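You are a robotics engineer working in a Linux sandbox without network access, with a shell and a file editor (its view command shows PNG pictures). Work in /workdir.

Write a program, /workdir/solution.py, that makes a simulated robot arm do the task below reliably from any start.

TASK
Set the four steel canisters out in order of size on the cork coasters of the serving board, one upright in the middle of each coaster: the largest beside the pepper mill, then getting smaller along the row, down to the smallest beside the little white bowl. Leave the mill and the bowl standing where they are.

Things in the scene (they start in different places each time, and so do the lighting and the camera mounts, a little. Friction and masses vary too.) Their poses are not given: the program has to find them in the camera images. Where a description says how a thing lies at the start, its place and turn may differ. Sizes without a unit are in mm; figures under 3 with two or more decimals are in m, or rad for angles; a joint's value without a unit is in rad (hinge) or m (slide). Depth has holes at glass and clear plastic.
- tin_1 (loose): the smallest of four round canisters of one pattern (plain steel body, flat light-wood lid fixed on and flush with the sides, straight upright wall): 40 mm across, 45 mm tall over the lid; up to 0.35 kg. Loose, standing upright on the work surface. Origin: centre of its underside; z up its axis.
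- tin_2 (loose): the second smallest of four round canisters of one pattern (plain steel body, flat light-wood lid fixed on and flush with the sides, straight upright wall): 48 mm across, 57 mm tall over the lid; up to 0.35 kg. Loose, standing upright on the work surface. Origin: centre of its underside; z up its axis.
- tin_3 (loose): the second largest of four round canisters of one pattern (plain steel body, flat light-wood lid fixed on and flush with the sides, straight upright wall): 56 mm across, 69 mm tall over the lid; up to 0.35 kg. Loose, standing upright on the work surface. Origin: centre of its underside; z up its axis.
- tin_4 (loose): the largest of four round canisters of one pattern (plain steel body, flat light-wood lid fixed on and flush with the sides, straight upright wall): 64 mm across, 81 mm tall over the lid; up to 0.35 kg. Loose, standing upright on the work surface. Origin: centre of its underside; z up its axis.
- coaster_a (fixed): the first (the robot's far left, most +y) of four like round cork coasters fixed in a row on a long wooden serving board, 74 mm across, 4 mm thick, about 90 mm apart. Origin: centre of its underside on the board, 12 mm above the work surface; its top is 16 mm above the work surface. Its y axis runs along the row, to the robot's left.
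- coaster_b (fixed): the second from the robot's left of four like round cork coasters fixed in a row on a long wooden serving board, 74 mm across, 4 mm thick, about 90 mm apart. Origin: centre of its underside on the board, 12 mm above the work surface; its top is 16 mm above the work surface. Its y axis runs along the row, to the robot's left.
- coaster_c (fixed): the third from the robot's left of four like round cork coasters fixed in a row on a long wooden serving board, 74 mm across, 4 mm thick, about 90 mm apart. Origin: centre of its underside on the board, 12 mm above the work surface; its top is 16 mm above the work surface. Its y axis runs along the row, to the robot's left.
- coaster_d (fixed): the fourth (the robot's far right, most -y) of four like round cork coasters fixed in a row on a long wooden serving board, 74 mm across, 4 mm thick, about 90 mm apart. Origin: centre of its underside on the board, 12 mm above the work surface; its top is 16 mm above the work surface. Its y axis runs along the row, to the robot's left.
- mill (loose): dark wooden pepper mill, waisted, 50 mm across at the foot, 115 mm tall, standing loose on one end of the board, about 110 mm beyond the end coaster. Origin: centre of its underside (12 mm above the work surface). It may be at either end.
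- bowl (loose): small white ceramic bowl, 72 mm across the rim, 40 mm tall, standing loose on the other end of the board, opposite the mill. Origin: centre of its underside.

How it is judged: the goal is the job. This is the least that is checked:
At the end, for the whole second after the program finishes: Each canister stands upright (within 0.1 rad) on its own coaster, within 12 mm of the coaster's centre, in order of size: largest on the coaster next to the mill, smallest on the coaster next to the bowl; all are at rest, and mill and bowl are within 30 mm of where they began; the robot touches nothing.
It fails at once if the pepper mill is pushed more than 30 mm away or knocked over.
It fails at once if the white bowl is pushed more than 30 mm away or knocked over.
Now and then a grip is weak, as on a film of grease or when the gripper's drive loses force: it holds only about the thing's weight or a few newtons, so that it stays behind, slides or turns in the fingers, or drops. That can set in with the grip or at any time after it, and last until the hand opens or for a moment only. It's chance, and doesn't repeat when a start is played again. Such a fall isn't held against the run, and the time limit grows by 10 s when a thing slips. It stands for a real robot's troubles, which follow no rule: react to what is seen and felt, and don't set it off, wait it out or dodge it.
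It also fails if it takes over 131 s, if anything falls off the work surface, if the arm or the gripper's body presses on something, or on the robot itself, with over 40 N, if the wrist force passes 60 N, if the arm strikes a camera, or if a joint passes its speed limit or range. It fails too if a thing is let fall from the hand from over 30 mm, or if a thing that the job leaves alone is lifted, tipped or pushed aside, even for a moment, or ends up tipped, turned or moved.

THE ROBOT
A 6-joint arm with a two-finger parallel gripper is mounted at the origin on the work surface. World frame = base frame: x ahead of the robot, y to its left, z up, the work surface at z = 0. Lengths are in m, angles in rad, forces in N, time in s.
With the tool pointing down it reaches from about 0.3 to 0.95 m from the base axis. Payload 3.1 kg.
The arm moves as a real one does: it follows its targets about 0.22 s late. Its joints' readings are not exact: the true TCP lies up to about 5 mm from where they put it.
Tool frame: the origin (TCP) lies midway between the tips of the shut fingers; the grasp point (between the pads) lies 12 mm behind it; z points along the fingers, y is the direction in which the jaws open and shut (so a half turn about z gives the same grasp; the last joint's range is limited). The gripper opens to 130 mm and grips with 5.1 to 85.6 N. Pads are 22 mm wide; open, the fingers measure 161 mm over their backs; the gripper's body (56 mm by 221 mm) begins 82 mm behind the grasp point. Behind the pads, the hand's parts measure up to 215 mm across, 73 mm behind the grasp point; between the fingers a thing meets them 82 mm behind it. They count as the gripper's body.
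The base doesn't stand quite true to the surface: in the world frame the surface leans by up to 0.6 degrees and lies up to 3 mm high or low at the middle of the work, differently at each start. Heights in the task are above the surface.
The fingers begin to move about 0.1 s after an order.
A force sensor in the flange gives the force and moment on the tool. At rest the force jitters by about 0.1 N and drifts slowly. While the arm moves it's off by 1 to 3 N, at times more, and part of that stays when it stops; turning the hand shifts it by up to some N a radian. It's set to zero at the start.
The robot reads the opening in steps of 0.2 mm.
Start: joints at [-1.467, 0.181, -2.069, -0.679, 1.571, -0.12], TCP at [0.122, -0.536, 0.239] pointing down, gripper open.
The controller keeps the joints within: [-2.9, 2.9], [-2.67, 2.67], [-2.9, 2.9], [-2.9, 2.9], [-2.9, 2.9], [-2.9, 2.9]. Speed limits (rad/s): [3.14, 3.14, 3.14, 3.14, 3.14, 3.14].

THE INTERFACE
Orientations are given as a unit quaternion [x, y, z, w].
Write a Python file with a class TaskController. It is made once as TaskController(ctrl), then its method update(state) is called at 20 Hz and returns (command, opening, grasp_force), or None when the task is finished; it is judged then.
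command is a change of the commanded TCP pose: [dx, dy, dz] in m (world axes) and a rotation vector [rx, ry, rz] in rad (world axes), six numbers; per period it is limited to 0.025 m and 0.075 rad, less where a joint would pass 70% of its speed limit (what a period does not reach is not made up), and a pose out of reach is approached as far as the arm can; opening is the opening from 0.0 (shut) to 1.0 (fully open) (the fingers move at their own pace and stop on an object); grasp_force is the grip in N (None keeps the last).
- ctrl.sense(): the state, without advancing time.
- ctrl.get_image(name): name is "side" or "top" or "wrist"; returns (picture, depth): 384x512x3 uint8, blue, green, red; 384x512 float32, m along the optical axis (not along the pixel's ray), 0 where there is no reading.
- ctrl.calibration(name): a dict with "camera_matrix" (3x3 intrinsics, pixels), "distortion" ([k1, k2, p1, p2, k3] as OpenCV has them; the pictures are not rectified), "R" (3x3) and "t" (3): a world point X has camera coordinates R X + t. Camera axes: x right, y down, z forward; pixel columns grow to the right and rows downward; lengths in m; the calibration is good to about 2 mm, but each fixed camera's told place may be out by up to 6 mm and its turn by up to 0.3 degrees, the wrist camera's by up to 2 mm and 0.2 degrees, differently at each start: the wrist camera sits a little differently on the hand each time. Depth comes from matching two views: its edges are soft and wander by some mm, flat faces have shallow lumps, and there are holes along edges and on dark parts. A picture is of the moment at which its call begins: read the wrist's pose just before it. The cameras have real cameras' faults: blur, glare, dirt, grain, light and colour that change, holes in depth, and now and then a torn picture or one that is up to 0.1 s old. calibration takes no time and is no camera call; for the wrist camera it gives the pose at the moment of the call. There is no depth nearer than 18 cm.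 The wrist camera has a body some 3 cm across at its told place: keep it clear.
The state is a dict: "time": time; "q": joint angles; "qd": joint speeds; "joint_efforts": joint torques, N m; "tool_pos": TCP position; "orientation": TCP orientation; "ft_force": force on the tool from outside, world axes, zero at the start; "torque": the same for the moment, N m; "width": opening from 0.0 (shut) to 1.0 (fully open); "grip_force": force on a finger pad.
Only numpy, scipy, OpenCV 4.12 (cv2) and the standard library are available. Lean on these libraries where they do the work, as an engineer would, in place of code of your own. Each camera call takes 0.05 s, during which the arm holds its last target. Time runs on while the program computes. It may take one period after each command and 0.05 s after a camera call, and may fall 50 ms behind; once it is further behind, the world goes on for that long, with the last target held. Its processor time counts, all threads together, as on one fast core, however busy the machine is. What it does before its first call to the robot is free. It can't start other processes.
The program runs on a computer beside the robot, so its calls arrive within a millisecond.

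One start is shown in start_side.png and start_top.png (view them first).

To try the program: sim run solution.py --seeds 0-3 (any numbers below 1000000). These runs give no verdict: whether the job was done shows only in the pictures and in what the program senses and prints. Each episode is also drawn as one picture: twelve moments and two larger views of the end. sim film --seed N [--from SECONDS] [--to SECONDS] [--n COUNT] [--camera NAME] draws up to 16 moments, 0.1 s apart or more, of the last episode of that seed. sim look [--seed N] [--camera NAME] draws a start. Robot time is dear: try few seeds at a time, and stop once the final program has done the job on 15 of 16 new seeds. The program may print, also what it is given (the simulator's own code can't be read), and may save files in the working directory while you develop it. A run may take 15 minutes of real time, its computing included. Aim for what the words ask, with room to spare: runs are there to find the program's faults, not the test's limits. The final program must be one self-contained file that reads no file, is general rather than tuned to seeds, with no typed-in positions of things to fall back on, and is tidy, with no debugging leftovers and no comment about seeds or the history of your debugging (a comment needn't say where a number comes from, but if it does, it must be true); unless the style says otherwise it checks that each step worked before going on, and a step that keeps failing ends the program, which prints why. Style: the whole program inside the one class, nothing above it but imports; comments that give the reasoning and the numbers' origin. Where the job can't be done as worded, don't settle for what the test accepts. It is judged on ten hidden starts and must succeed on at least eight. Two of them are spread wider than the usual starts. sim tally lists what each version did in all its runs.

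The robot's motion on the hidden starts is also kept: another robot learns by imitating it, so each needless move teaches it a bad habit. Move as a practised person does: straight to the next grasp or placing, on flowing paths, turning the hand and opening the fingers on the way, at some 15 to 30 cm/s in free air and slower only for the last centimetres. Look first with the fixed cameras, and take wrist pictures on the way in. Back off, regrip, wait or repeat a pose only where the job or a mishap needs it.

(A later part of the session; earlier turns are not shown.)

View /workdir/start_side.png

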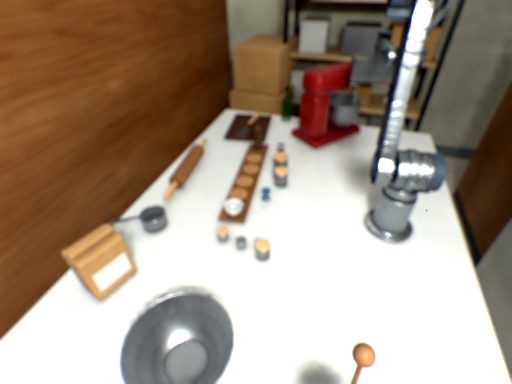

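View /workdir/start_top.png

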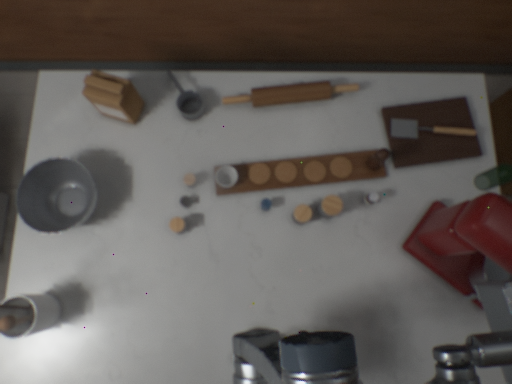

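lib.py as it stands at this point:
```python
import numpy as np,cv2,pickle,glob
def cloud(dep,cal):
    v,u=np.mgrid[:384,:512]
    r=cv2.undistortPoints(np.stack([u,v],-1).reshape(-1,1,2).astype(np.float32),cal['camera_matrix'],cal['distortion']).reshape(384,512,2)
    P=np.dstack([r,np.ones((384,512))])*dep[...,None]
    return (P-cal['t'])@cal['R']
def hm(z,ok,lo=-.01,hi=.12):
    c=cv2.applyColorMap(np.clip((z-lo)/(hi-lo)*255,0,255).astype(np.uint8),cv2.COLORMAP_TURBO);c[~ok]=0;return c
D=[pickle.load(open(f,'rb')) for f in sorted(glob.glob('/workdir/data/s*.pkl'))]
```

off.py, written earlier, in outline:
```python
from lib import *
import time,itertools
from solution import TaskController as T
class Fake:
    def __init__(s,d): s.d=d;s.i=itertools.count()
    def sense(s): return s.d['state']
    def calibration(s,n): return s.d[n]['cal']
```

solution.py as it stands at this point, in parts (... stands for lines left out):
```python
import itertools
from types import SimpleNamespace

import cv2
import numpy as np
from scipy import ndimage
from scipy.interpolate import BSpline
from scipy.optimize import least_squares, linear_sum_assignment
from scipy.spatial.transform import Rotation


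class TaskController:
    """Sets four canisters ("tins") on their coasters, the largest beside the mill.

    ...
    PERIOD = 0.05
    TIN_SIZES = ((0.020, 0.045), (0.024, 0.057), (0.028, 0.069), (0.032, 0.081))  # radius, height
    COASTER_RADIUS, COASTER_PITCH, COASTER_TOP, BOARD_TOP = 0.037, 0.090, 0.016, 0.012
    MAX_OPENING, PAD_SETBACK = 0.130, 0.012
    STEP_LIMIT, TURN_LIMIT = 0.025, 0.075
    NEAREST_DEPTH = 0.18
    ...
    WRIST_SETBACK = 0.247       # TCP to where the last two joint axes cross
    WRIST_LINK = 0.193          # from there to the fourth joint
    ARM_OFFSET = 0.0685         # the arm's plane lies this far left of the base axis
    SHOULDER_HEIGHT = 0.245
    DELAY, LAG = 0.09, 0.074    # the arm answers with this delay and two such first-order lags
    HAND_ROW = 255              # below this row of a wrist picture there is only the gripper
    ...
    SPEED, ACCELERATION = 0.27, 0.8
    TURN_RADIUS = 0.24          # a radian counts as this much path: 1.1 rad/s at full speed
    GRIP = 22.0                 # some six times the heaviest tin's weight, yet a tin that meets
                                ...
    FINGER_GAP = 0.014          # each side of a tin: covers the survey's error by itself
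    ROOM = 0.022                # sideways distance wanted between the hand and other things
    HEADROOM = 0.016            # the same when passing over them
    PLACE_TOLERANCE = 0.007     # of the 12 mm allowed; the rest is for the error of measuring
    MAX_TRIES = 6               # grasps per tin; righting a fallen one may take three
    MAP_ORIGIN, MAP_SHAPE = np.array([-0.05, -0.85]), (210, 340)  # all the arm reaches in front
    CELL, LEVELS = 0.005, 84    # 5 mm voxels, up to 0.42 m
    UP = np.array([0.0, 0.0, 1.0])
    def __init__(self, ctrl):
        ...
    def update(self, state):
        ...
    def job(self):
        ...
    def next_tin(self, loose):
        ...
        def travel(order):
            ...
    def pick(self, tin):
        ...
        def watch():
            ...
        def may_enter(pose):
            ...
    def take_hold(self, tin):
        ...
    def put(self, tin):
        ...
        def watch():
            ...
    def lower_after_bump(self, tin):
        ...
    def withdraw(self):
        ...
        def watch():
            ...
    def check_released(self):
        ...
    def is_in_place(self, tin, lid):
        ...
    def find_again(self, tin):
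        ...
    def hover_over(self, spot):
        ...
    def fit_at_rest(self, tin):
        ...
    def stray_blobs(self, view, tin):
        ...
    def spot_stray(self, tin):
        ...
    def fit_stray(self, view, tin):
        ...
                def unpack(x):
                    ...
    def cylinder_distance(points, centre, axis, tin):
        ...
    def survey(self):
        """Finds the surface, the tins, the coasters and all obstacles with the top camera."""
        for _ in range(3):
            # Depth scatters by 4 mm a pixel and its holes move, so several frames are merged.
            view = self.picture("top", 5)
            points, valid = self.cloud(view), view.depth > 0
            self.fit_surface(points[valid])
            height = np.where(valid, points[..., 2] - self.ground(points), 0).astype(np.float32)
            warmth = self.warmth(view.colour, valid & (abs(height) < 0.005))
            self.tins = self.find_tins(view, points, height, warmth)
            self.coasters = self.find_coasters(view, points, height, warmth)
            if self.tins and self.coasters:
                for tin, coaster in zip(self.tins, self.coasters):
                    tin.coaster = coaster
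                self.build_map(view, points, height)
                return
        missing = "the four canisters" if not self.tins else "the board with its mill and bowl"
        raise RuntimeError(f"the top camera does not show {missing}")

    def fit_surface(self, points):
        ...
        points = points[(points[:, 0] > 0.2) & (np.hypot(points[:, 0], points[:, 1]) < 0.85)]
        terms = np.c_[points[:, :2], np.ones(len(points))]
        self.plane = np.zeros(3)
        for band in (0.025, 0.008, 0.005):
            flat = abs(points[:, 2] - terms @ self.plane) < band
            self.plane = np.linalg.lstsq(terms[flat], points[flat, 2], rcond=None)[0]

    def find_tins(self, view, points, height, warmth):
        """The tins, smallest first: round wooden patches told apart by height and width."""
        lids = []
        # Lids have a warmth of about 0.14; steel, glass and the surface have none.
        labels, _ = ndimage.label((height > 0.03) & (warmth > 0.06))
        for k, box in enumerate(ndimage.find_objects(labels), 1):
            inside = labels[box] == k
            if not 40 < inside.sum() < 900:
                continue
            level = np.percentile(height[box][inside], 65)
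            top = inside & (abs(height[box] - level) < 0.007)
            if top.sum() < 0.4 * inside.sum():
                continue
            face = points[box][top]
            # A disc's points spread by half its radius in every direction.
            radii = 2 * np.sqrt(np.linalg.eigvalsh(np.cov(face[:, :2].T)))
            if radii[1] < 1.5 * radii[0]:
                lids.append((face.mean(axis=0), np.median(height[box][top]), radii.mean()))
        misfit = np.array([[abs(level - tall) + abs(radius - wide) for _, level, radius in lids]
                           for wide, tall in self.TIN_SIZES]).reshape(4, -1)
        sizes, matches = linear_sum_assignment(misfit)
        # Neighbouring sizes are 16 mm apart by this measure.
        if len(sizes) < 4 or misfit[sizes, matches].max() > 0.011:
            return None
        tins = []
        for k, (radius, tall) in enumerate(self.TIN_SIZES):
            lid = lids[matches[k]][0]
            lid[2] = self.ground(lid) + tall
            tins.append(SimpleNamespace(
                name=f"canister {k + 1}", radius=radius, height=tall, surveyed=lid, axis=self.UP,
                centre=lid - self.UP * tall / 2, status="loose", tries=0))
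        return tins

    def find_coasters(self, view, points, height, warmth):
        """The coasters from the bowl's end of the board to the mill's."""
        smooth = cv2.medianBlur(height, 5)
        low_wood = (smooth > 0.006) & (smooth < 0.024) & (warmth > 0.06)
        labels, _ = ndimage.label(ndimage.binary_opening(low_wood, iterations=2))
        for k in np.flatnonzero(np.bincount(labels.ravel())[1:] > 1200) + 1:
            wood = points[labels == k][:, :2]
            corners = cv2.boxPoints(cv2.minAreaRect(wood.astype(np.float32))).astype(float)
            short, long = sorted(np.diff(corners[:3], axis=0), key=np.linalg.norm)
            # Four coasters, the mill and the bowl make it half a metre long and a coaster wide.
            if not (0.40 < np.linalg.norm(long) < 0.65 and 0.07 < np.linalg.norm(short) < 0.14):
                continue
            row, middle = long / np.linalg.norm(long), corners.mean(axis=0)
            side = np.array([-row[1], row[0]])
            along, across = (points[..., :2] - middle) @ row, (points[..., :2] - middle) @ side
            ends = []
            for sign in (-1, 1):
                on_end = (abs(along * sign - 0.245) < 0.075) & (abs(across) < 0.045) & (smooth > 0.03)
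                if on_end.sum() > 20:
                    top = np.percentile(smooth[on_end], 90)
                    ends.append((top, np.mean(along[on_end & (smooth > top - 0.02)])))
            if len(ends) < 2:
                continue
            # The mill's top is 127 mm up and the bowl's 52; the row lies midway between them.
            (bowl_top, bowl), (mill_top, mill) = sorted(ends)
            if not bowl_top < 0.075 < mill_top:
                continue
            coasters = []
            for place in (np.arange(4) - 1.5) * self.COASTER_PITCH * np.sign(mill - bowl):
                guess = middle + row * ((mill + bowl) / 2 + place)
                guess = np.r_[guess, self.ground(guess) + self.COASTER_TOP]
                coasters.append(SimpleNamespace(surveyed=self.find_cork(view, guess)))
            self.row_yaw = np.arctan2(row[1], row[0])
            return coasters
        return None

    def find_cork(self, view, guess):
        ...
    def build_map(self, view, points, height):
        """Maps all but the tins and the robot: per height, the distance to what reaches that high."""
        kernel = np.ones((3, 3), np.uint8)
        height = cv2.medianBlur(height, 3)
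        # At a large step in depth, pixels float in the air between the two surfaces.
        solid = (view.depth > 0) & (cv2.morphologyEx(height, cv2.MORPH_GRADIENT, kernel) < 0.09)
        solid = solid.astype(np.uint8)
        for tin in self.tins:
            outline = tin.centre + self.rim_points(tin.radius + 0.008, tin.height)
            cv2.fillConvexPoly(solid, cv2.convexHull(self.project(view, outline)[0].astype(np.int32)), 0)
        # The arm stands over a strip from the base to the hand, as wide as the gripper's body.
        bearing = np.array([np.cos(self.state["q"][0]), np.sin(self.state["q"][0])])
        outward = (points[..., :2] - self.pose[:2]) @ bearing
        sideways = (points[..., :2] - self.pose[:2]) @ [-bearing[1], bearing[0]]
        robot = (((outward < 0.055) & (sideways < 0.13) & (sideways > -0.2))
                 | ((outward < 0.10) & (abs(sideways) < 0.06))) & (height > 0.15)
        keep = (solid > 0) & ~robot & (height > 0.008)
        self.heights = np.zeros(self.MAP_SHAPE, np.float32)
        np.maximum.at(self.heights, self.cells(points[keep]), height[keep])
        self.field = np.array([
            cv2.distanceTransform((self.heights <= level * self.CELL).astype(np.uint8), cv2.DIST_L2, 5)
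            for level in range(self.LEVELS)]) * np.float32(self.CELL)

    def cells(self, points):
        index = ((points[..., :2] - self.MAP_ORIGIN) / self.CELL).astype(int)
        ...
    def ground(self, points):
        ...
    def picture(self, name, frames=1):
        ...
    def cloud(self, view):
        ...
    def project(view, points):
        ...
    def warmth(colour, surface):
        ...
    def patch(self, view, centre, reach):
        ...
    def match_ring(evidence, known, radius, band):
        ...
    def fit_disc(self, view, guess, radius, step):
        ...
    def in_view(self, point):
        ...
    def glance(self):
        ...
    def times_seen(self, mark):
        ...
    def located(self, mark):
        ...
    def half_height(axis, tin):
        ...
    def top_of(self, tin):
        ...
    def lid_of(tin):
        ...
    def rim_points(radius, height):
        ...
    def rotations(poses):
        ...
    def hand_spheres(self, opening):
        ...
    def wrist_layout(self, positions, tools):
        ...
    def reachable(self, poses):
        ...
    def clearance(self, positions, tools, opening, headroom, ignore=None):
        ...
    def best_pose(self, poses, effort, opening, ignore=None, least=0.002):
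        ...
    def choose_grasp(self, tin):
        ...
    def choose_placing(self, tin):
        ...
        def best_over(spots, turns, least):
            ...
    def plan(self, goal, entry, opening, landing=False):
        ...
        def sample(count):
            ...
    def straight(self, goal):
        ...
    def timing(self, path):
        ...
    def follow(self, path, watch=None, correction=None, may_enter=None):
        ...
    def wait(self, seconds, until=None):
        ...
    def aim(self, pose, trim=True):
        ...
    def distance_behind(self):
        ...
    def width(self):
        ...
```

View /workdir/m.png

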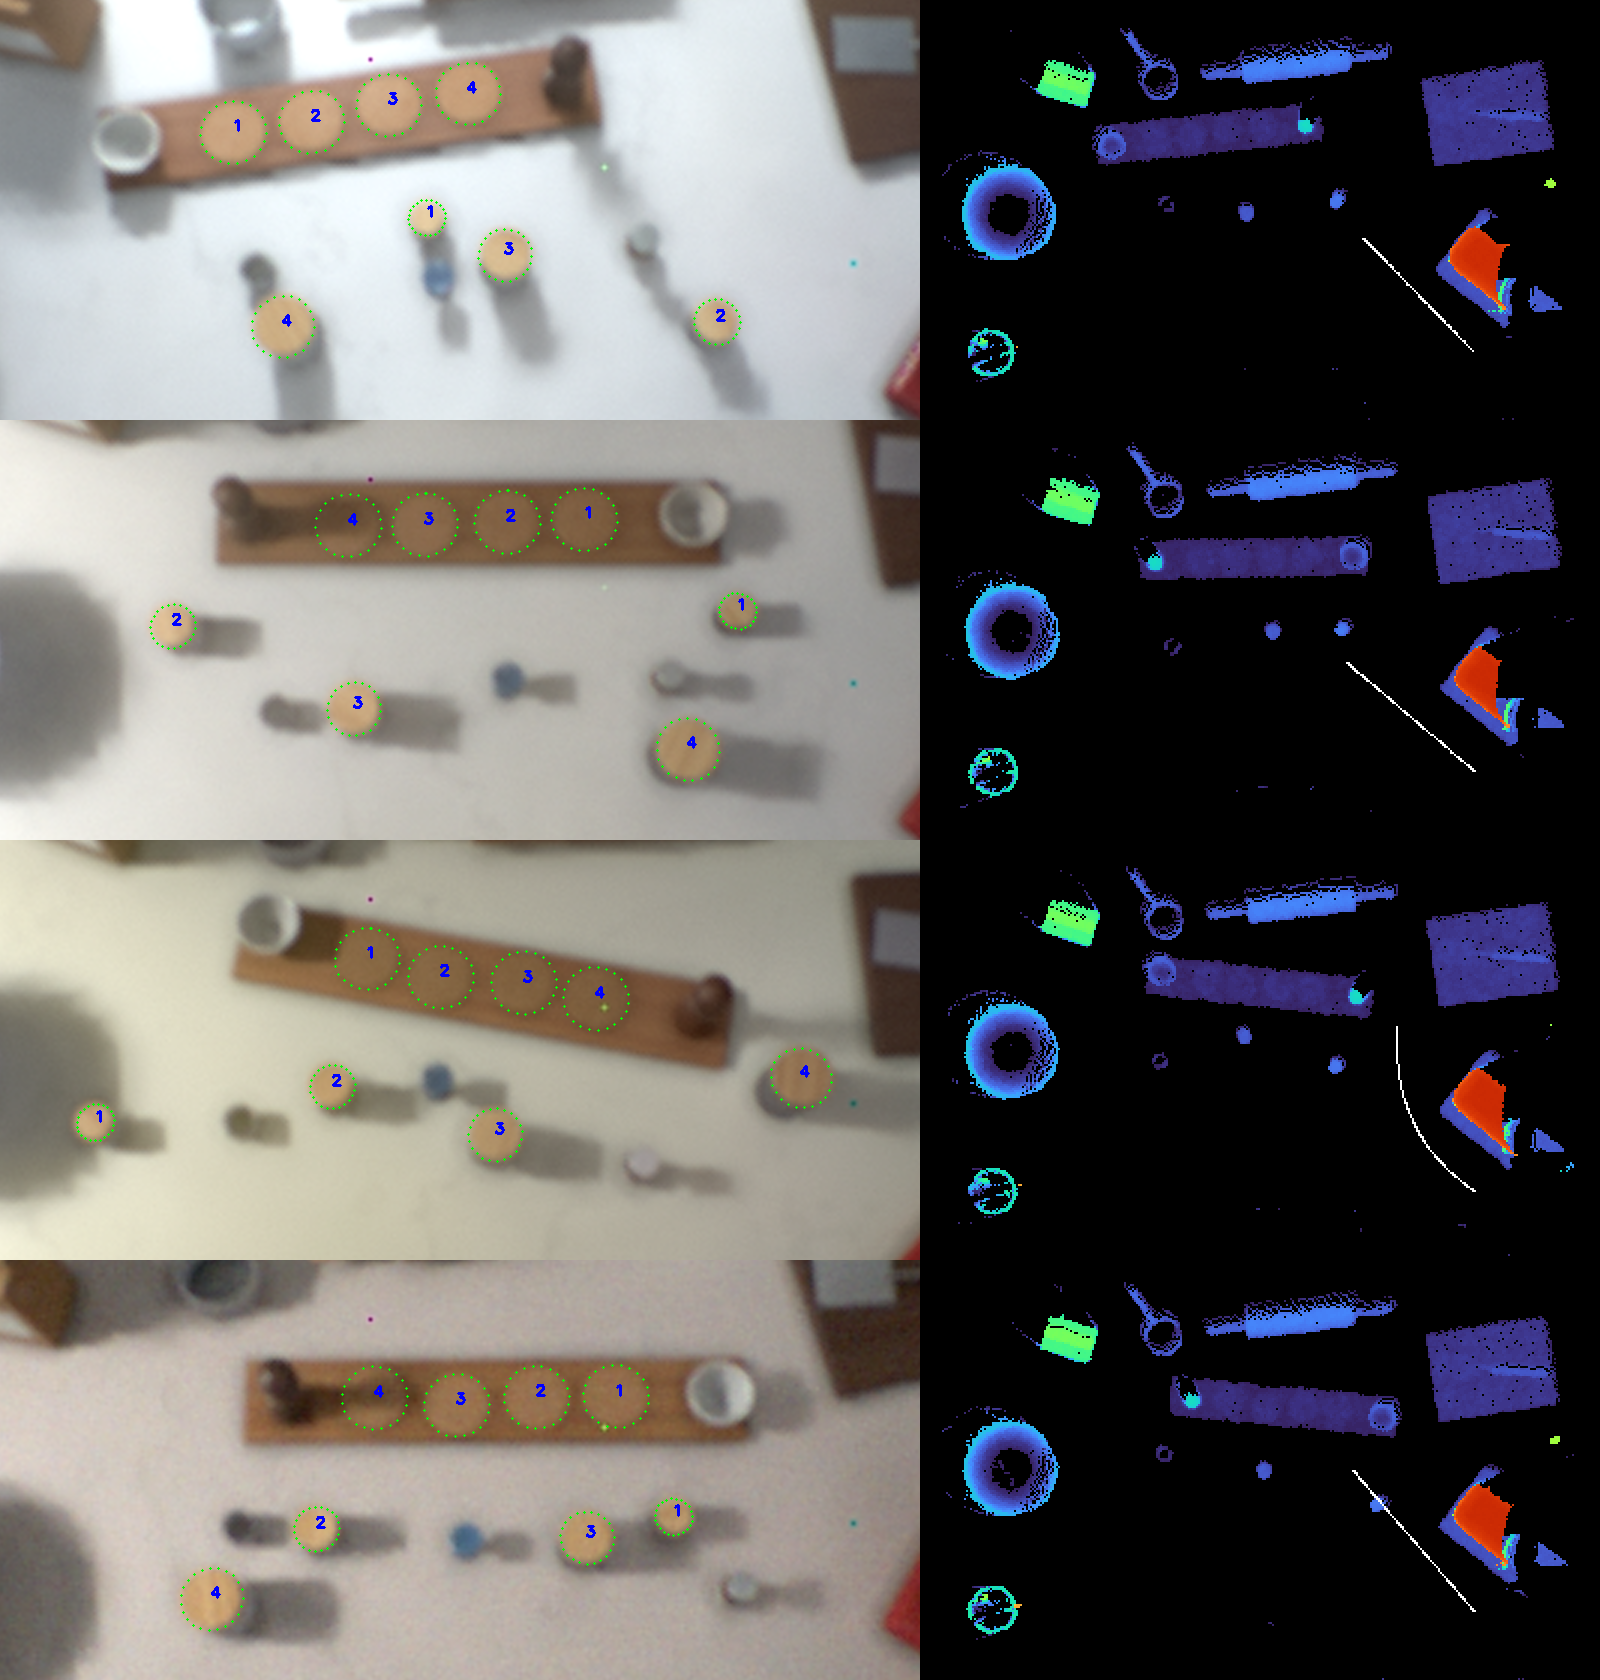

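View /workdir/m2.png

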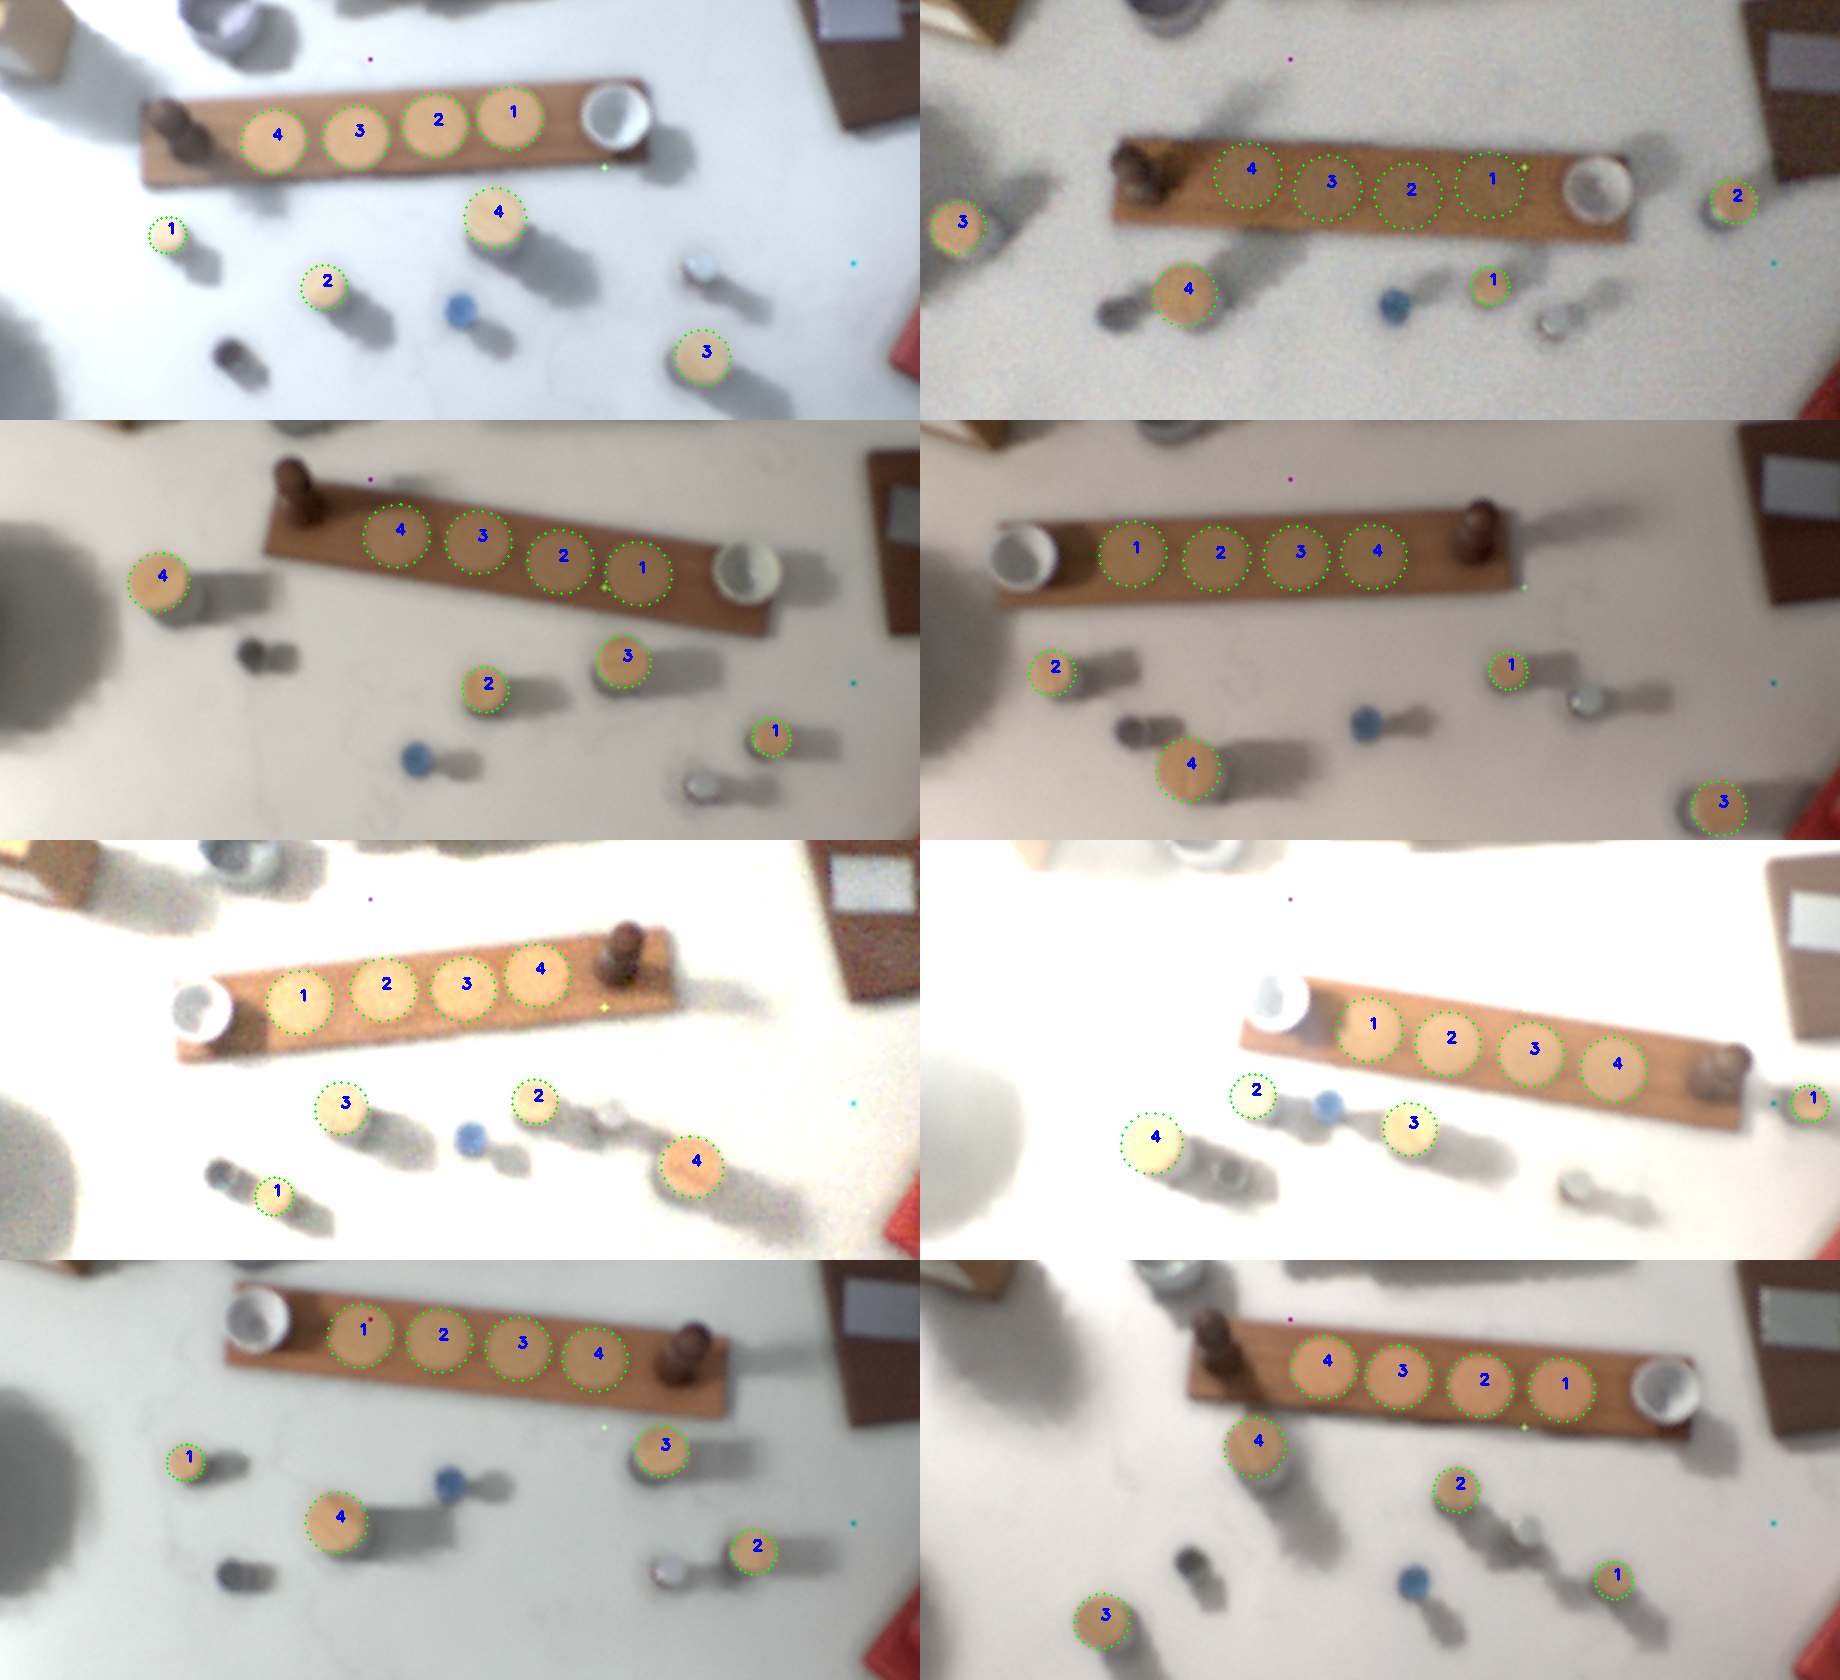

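```bash
cd /workdir; cat > ed.py <<'E'
def sub(a,b,f='solution.py'):
    s=open(f).read();assert s.count(a)==1,(s.count(a),a);open(f,'w').write(s.replace(a,b))
def between(a,b,new,f='solution.py'):
    s=open(f).read();assert s.count(a)==1,a;i=s.index(a);j=s.index(b,i);open(f,'w').write(s[:i]+new+s[j:])
E
python3 - <<'E'
from ed import *
between('    def find_tins(','    def find_coasters(','''    def find_tins(self, points, height, warmth):
        """The tins, smallest first: for each, the level disc most like its lid."""
        tins, smooth = [], cv2.medianBlur(height, 3)
        for number, (radius, tall) in enumerate(self.TIN_SIZES, 1):
            # The band is half the 12 mm between sizes; the opening removes rims of taller things.
            labels, _ = ndimage.label(ndimage.binary_opening(abs(smooth - tall) < 0.006))
            lid, least = None, 0.012
            for k, box in enumerate(ndimage.find_objects(labels), 1):
                inside = labels[box] == k
                if not 30 < inside.sum() < 700:
                    continue
                face = points[box][inside & (height[box] > 0)]
                # A disc's points spread by half its radius in every direction.
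                radii = 2 * np.sqrt(np.linalg.eigvalsh(np.cov(face[:, :2].T)))
                # Lids have a warmth of about 0.14, less in glare; steel and glass have none.
                misfit = (abs(np.median(smooth[box][inside]) - tall) + abs(radii - radius).mean()
                          + 0.08 * max(0.08 - np.median(warmth[box][inside]), 0))
                if misfit < least:
                    lid, least = face.mean(axis=0), misfit
            if lid is None:
                return None
            lid[2] = self.ground(lid) + tall
            tins.append(SimpleNamespace(
                name=f"canister {number}", radius=radius, height=tall, surveyed=lid, axis=self.UP,
                centre=lid - self.UP * tall / 2, status="loose", tries=0))
        return tins

''')
sub('self.find_tins(view, points','self.find_tins(points')
sub('from scipy.optimize import least_squares, linear_sum_assignment','from scipy.optimize import least_squares')
sub('''        for _ in range(3):
            # Depth''','''        # Glare can wash out the board's brown, so a second and third look ask for less of it.
        for least_warmth in (0.06, 0.03, -1.0):
            # Depth''')
sub('self.find_coasters(view, points, height, warmth)','self.find_coasters(view, points, height, warmth > least_warmth)')
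sub('def find_coasters(self, view, points, height, warmth)','def find_coasters(self, view, points, height, brown)')
sub('(smooth < 0.024) & (warmth > 0.06)','(smooth < 0.024) & brown')
sub('''        height = cv2.medianBlur(height, 3)
        # At a''','''        # Thin walls read far too low from the top camera: a 25 mm ring shows as 10 to 15 mm.
        # So whatever is low and narrow, and more than a speck of noise, counts as 30 mm tall.
        raised = height > 0.007
        labels, _ = ndimage.label(raised, kernel)
        wide = ndimage.binary_dilation(ndimage.binary_opening(raised, iterations=3), kernel, iterations=4)
        thin = raised & ~wide & (np.bincount(labels.ravel())[labels] >= 6)
        height = np.maximum(cv2.medianBlur(height, 3), thin * np.float32(0.03))
        # At a''')
sub('''            for level in range(self.LEVELS)]) * np.float32(self.CELL)
''','''            for level in range(self.LEVELS)]) * np.float32(self.CELL)
        # Tall things lost their edges with the floating pixels, and are passed at full speed.
        self.field[round(0.17 / self.CELL):] -= 0.012
''')
E
cat > devtail.py <<'E'

import pickle as _pk, time as _tm
_Base=TaskController
class TaskController(_Base):
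    def __init__(s,c):
        s.L=[];s.P=[];s.E=[];s.fn='/workdir/data/r%d.pk'%(_tm.time()*1000);super().__init__(c)
    def say(s,*a): print('%.2f'%s.state['time'],*a)
    def picture(s,n,frames=1):
        st=s.state;v=super().picture(n,frames);s.P.append((st,v,s.held.name if s.held else None));return v
    def pick(s,t):
        r=yield from super().pick(t);s.say('pick',t.name,r,(s.pose*[1e3,1e3,1e3,1,1]).round(2),'seen',s.times_seen(t),'w %.1f'%(s.width()*1e3));return r
    def put(s,t):
        yield from super().put(t);s.say('put',t.name,t.status,'coaster seen',s.times_seen(t.coaster),'yaw %.2f'%s.pose[3],'dz %.1f'%((t.centre[2]-t.height/2-s.located(t.coaster)[2])*1e3))
    def is_in_place(s,t,lid):
        s.say('  check',t.name,((lid-s.UP*t.height-s.located(t.coaster))*1e3).round(1));return super().is_in_place(t,lid)
    def find_again(s,t):
        s.say('find',t.name);yield from super().find_again(t);s.say('found',t.name,t.centre.round(3),t.axis.round(2),t.status)
    def update(s,st):
        np.set_printoptions(suppress=True,linewidth=200)
        t=_tm.process_time()
        try:r=super().update(st)
        except Exception:
            import traceback;traceback.print_exc();print(traceback.format_exc());r=None
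        s.L.append((st,s.pose.copy(),s.opening,s.held.name if s.held else None,s.trim.copy(),_tm.process_time()-t))
        if r is None:
            print(s.fn,'shift',(s.shift*1e3).round(1))
            _pk.dump(dict(L=s.L,P=s.P,S=s.sightings,tins=getattr(s,'tins',0),H=getattr(s,'heights',0),plane=s.plane,shift=s.shift),open(s.fn,'wb'))
        return r
E
export OMP_NUM_THREADS=1 OPENBLAS_NUM_THREADS=1; python3 off.py && cat solution.py devtail.py > dev.py && sim run dev.py --seeds 0-1
```

```text
0.19 0.01 [89.  89.2 91.1] [ 405.  -258.    22.    -1.3    0. ] 2.3580850221072542
0.16 0.01 [87.1 93.1 86. ] [ 393. -217.   34.   -2.    0.] 2.5385588623220845
0.15 0.01 [86.7 94.5 83.3] [ 534.  -345.    35.    -1.5    0. ] 2.6497120395891707
0.16 0.01 [89.9 90.5 93.3] [ 473.  -234.    14.    -1.4    0. ] 2.6053748272658517
0.15 0.01 [84.9 88.9 92. ] [ 347.  -240.    24.    -1.4    0. ] 2.2523599563234686
0.14 0.02 [89.9 89.3 89. ] [ 556.  -384.    26.    -1.4    0. ] 2.7687473119865116
0.13 0.01 [87.9 93.7 91.9] [ 455.  -314.    14.    -1.4    0. ] 2.38385638415414
0.14 0.01 [92.8 87.9 85.9] [ 357.  -365.    31.    -1.6    0. ] 2.066580666496606
0.13 0.01 [94.4 90.  85.9] [ 407.  -235.    40.    -1.3    0. ] 2.395418800121595
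0.14 0.09 [89.1 93.7 93.2] [ 504.  -449.    14.    -1.6    0. ] 2.833730847851266
0.14 0.01 [89.8 89.9 87.3] [ 438.  -324.    20.    -1.4    0. ] 2.315554641004836
0.14 0.01 [91.8 92.2 84.3] [ 421.  -252.    14.    -1.4    0. ] 2.418946927290025
seed 0: stopped at 23.89 s: the program stopped with an error, or used up its computing time (23.89 s, 1.09 s of it while the program computed)
  peaks (forces smoothed over 0.04 s; joint_speed as a share of its limit): {'wrist_N': 8.02, 'joint_speed': 0.24}
  printed:
    Traceback (most recent call last):
      File "/workdir/dev.py", line 1059, in update
        _pk.dump(dict(L=s.L,P=s.P,S=s.sightings,tins=getattr(s,'tins',0),H=getattr(s,'heights',0),plane=s.plane,shift=s.shift),open(s.fn,'wb'))
        ~~~~~~~~^^^^^^^^^^^^^^^^^^^^^^^^^^^^^^^^^^^^^^^^^^^^^^^^^^^^^^^^^^^^^^^^^^^^^^^^^^^^^^^^^^^^^^^^^^^^^^^^^^^^^^^^^^^^^^^^^^^^^^^^^^^^^^^
    OSError: [Errno 27] File too large
    3.42 pick canister 3 True [ 461.73 -339.58   33.02   -1.52    0.  ] seen 3 w 55.5
    6.32 put canister 3 released coaster seen 0 yaw -1.52 dz 1.2
    6.97   check canister 3 [ 5.4 -3.1 -0. ]
    8.77 pick canister 4 True [ 522.95 -167.77   41.08   -1.52    0.  ] seen 3 w 63.5
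    10.62 put canister 4 released coaster seen 4 yaw -1.52 dz 0.9
    11.27   check canister 4 [ 1.8 -2.9 -0.1]
    13.82 pick canister 2 True [547.19  77.02  28.29  -1.52   0.  ] seen 1 w 47.4
    15.67 put canister 2 released coaster seen 5 yaw -1.52 dz 1.0
    16.27   check canister 2 [ 0.2  1.9 -0.5]
    canister 1: grasp failed (not seen where it was); looking again.
    18.62 pick canister 1 False [409.14 238.93  68.03  -1.52   0.  ] seen 0 w 68.0
    18.62 find canister 1
    Stopped: canister 1 cannot be found.
    /workdir/data/r1799216409776.pk shift [-1.6  3.   2. ]
seed 1: ran (24.38 s, 0.23 s of it while the program computed)
  peaks (forces smoothed over 0.04 s; joint_speed as a share of its limit): {'wrist_N': 6.68, 'joint_speed': 0.34}
  printed:
    3.33 pick canister 2 True [ 415.3  -267.84   25.78   -1.35    0.  ] seen 3 w 47.4
    6.68 put canister 2 released coaster seen 0 yaw -1.35 dz 0.3
    7.28   check canister 2 [ 2.8 -4.4 -0.1]
    9.58 pick canister 4 True [424.54 188.06  39.98  -1.35   0.  ] seen 1 w 63.5
    12.18 put canister 4 released coaster seen 2 yaw -1.35 dz 1.2
    12.83   check canister 4 [ 3.8 -0.6  0.3]
    14.73 pick canister 3 True [494.07 -45.66  31.89  -1.35   0.  ] seen 2 w 55.5
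    17.08 put canister 3 released coaster seen 3 yaw -1.35 dz 0.4
    17.73   check canister 3 [ 2.7  0.5 -0.2]
    19.93 pick canister 1 True [543.17  38.63  16.97  -0.3    0.  ] seen 4 w 39.4
    22.18 put canister 1 released coaster seen 2 yaw -0.30 dz -0.4
    22.73   check canister 1 [-0.5  1.2 -0.8]
    Done: all four canisters were seen standing on their coasters.
    /workdir/data/r1799216409588.pk shift [10.1 -4.1  2.5]
seed 0 drawn, picture: /workdir/pics/film_15_0.png
seed 1 drawn, picture: /workdir/pics/film_15_1.png
2 run
```

View /workdir/pics/film_15_0.png

```bash
cd /workdir; ls -la data/r*; wc -l solution.py; cat > an.py <<'E'
from lib import *
import sys
np.set_printoptions(suppress=True,linewidth=200,precision=1)
r=pickle.load(open(sys.argv[1],'rb'))
for t in r['tins']:
  for nm,m in((t.name,t),('  coaster',t.coaster)):
    print(nm,' '.join(str(o*1e3) for k,_,o in r['S'] if k is m))
print('max cpu',sorted([round(l[5],3) for l in r['L']])[-6:])
print(len(r['P']))
E
python3 an.py data/r1799216409588.pk
```

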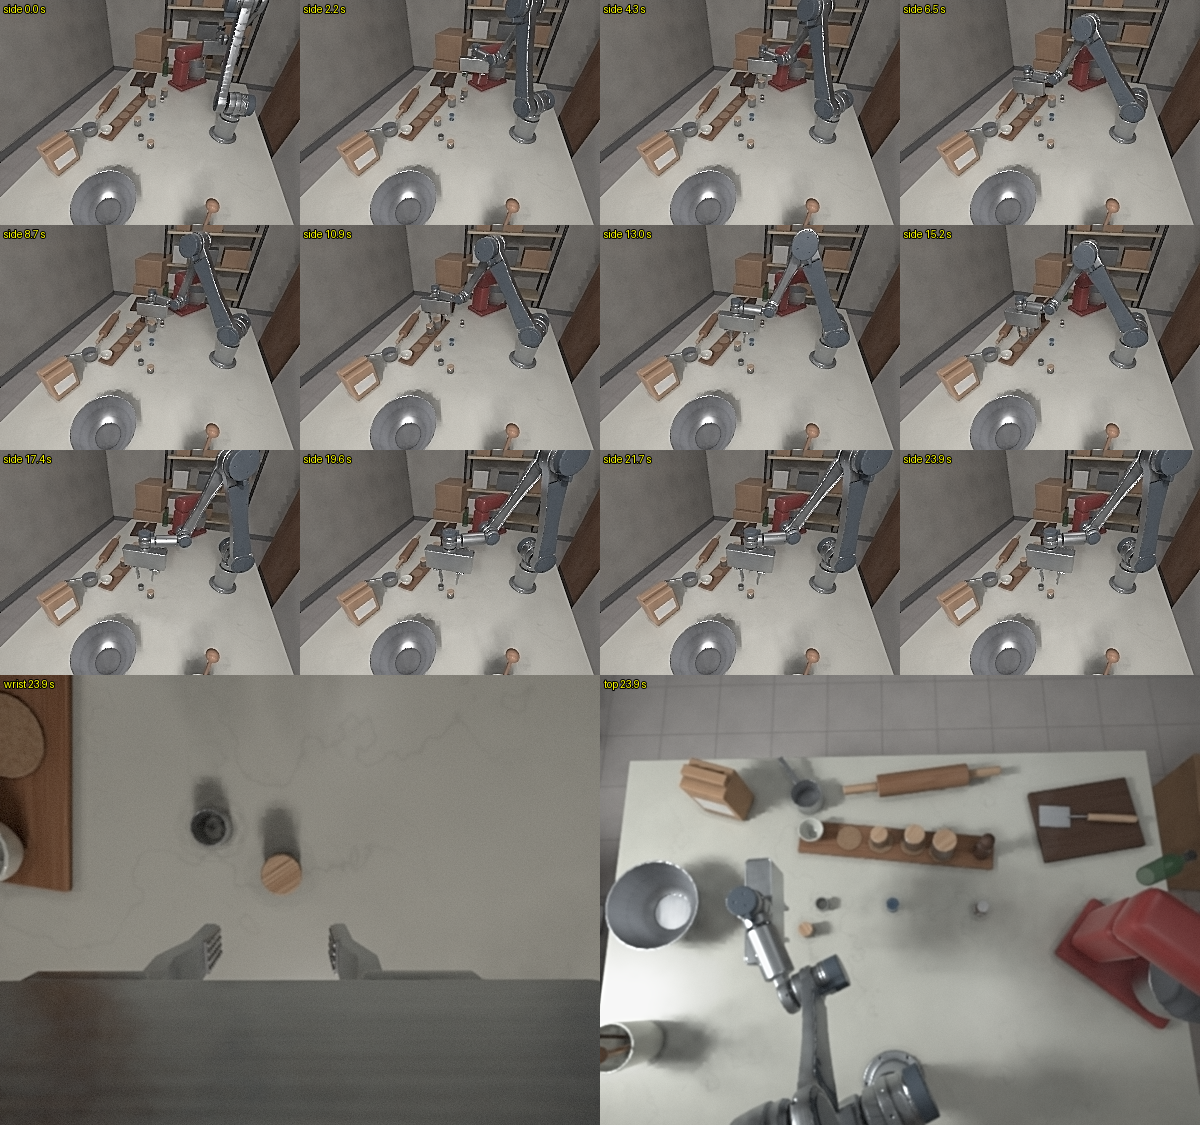

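```text
-rw-r--r-- 1 agent agent 29889074 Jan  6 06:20 data/r1799216409588.pk
-rw-r--r-- 1 agent agent 67108864 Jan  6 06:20 data/r1799216409776.pk
1032 solution.py
canister 1 [10.7 -3.1  1.7] [10.4 -4.3  2.2] [10.3 -3.8  2.1] [11.2 -3.9  1.9]
  coaster [ 8.7 -4.   3. ] [ 6.1 -4.5  2.1]
canister 2 [ 9.1 -9.6  4.1] [10.1 -9.6  4. ] [10.6 -9.5  3.8]
  coaster 
canister 3 [11.6 -5.9  2.5] [10.9 -6.3  2.5]
  coaster [ 8.7 -4.1  2.5] [ 8.3 -3.9  3.2] [ 8.6 -5.   2.9]
canister 4 [10.3 -3.3  1.5]
  coaster [ 7.9 -4.   3.1] [ 8.4 -4.   3.2]
max cpu [0.011, 0.011, 0.012, 0.013, 0.03, 0.219]
20
```

```bash
cd /workdir; cat > t2.py <<'E'
from lib import *
from types import SimpleNamespace as NS
u=pickle._Unpickler(open('data/r1799216409776.pk','rb'))
try:u.load()
except Exception as e:print(repr(e))
V=[v for v in u.memo.values() if isinstance(v,NS) and hasattr(v,'eye')]
pickle.dump(V,open('data/v0.pk','wb'))
W=[v for v in V if v.name=='wrist'];print(len(W),[v.eye.round(2) for v in W])
T=[]
for v in W[14:30:2]:
    P=cloud(v.depth,dict(camera_matrix=v.matrix,distortion=v.distortion,R=v.rotation,t=-v.rotation@v.eye));T.append(np.hstack([v.colour[:280],hm(P[...,2],v.depth>0,-.005,.09)[:280]]))
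T+=[T[0]*0]*(8-len(T))
cv2.imwrite('m.png',np.vstack([np.hstack(T[2*k:2*k+2]) for k in range(4)]))
E
python3 t2.py
```

View /workdir/m.png

```text
EOFError()
35 [array([ 0.36, -0.41,  0.33]), array([ 0.4 , -0.41,  0.31]), array([ 0.44, -0.4 ,  0.29]), array([ 0.45, -0.4 ,  0.26]), array([ 0.64, -0.13,  0.28]), array([ 0.59, -0.18,  0.31]), array([ 0.55, -0.21,  0.32]), array([ 0.52, -0.23,  0.31]), array([ 0.62, -0.21,  0.29]), array([ 0.54, -0.01,  0.3 ]), array([0.54, 0.01, 0.28]), array([0.53, 0.01, 0.26]), array([0.53, 0.01, 0.25]), array([0.53, 0.01, 0.25]), array([ 0.65, -0.04,  0.27]), array([0.43, 0.15, 0.28]), array([0.4 , 0.17, 0.27]), array([0.4 , 0.17, 0.25]), array([0.4 , 0.17, 0.25]), array([0.4 , 0.17, 0.25]), array([0.4 , 0.17, 0.25]), array([0.39, 0.2 , 0.33]), array([0.39, 0.2 , 0.33]), array([0.39, 0.2 , 0.33]), array([0.39, 0.2 , 0.33]), array([0.39, 0.2 , 0.33]), array([0.39, 0.2 , 0.33]), array([0.39, 0.2 , 0.33]), array([0.39, 0.2 , 0.33]), array([0.39, 0.2 , 0.33]), array([0.39, 0.2 , 0.33]), array([0.39, 0.2 , 0.33]), array([0.39, 0.2 , 0.33]), array([0.39, 0.2 , 0.33]), array([0.39, 0.2 , 0.33])]
```

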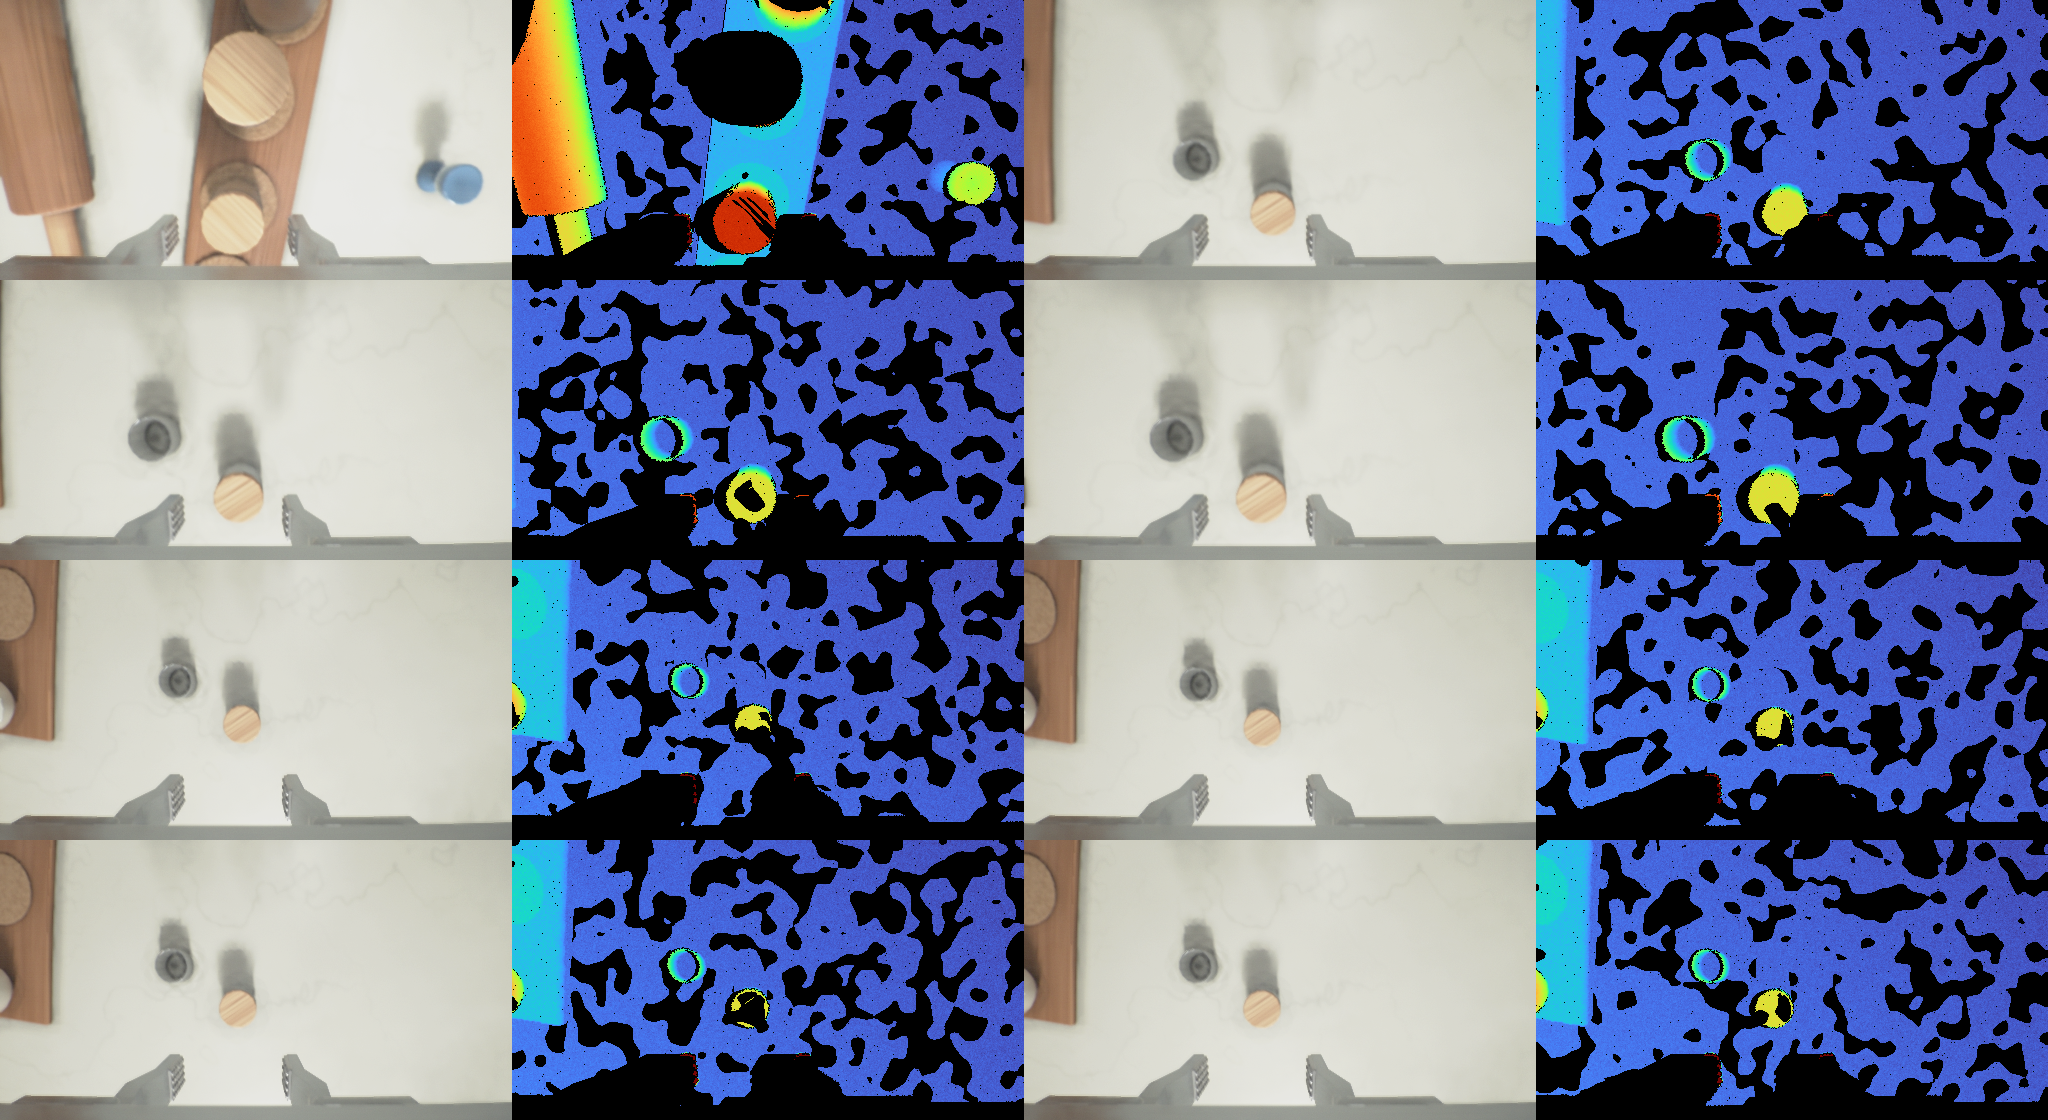

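```bash
cd /workdir; cat > t3.py <<'E'
from off import *
np.set_printoptions(suppress=True,precision=1,linewidth=200)
V=pickle.load(open('data/v0.pk','rb'))
c=T(Fake(D[0]));c.picture=lambda n,f=1:V[0];c.survey()
mr=c.match_ring
def m(*a):
    r=mr(*a);c.last=r;return r
c.match_ring=m
for i,v in enumerate([v for v in V if v.name=='wrist'][:24]):
    out=[]
    for nm,k,r,st in [('t%d'%(j+1),t,t.radius,.008) for j,t in enumerate(c.tins)]+[('c%d'%(j+1),k,.037,.004) for j,k in enumerate(c.coasters)]:
        (u,w),d=c.project(v,k.surveyed)
        if 30<u<480 and 20<w<240:
            c.last=None;f=c.fit_disc(v,k.surveyed,r,st);out.append('%s %s %s'%(nm,None if f is None else (f-k.surveyed)*1e3,c.last and '(%.2f %.2f)'%c.last[1:]))
    print(i,' | '.join(out))
    if i>20:
        c.shift=np.array([-.0016,.003,.002]);print([len(b[0]) for b in c.stray_blobs(v,c.tins[0])],c.fit_stray(v,c.tins[0]))
E
python3 t3.py
```

```text
0 t3 None (0.87 0.59)
1 t3 [ 1.5 -1.6  2.1] (0.90 0.69)
2 t3 [ 1.8 -0.5  1.8] (0.94 0.73)
3 t3 [ 1.9 -0.6  1.8] (0.93 0.67)
4 t4 [1.5 3.1 0.9] (0.90 0.82) | c3 None (0.24 0.68) | c4 [-2.   3.1  1.7] (0.80 0.99)
5 t4 [1.4 2.9 1.3] (0.93 0.71) | c3 None (0.19 0.41) | c4 [-2.4  2.8  2.1] (0.81 1.00)
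6 t4 [1.2 2.7 1.6] (0.93 0.61) | c4 [-2.7  2.5  2.2] (0.81 0.96)
7 t4 [1.  2.5 1.7] (0.92 0.64) | c4 [-2.   2.3  2.5] (0.78 0.73)
8 t4 None (0.15 0.60) | c4 None (0.21 0.90)
9 t2 None (0.90 0.45) | c2 [-1.9  4.7  2.1] (0.79 0.99) | c3 None (0.13 0.55)
10 t2 None (0.93 0.56) | c1 None None | c2 [-2.1  4.8  2.1] (0.79 0.99) | c3 None (0.21 0.33)
11 t2 None (0.93 0.56) | c1 None None | c2 [-2.1  4.8  2. ] (0.82 1.00) | c3 None (0.54 0.30)
12 t2 None (0.94 0.43) | c2 [-2.1  4.8  2. ] (0.80 1.00) | c3 None None
13 t2 [-0.1  3.6  1.1] (0.92 0.65) | c2 [-2.1  4.8  2. ] (0.81 1.00) | c3 None None
14 c2 None (0.19 0.60) | c3 None None
15 t1 None None
16 t1 None (0.91 0.52)
17 t1 None (0.90 0.52)
18 t1 None None
19 t1 None (0.92 0.44)
20 t1 None (0.93 0.57)
21 t1 None (0.87 0.51)
[717] None
22 t1 None (0.94 0.36)
[554] (array([0.4, 0.2, 0. ]), array([-0.1, -0.2,  1. ]))
23 t1 None (0.86 0.43)
[810] None
```

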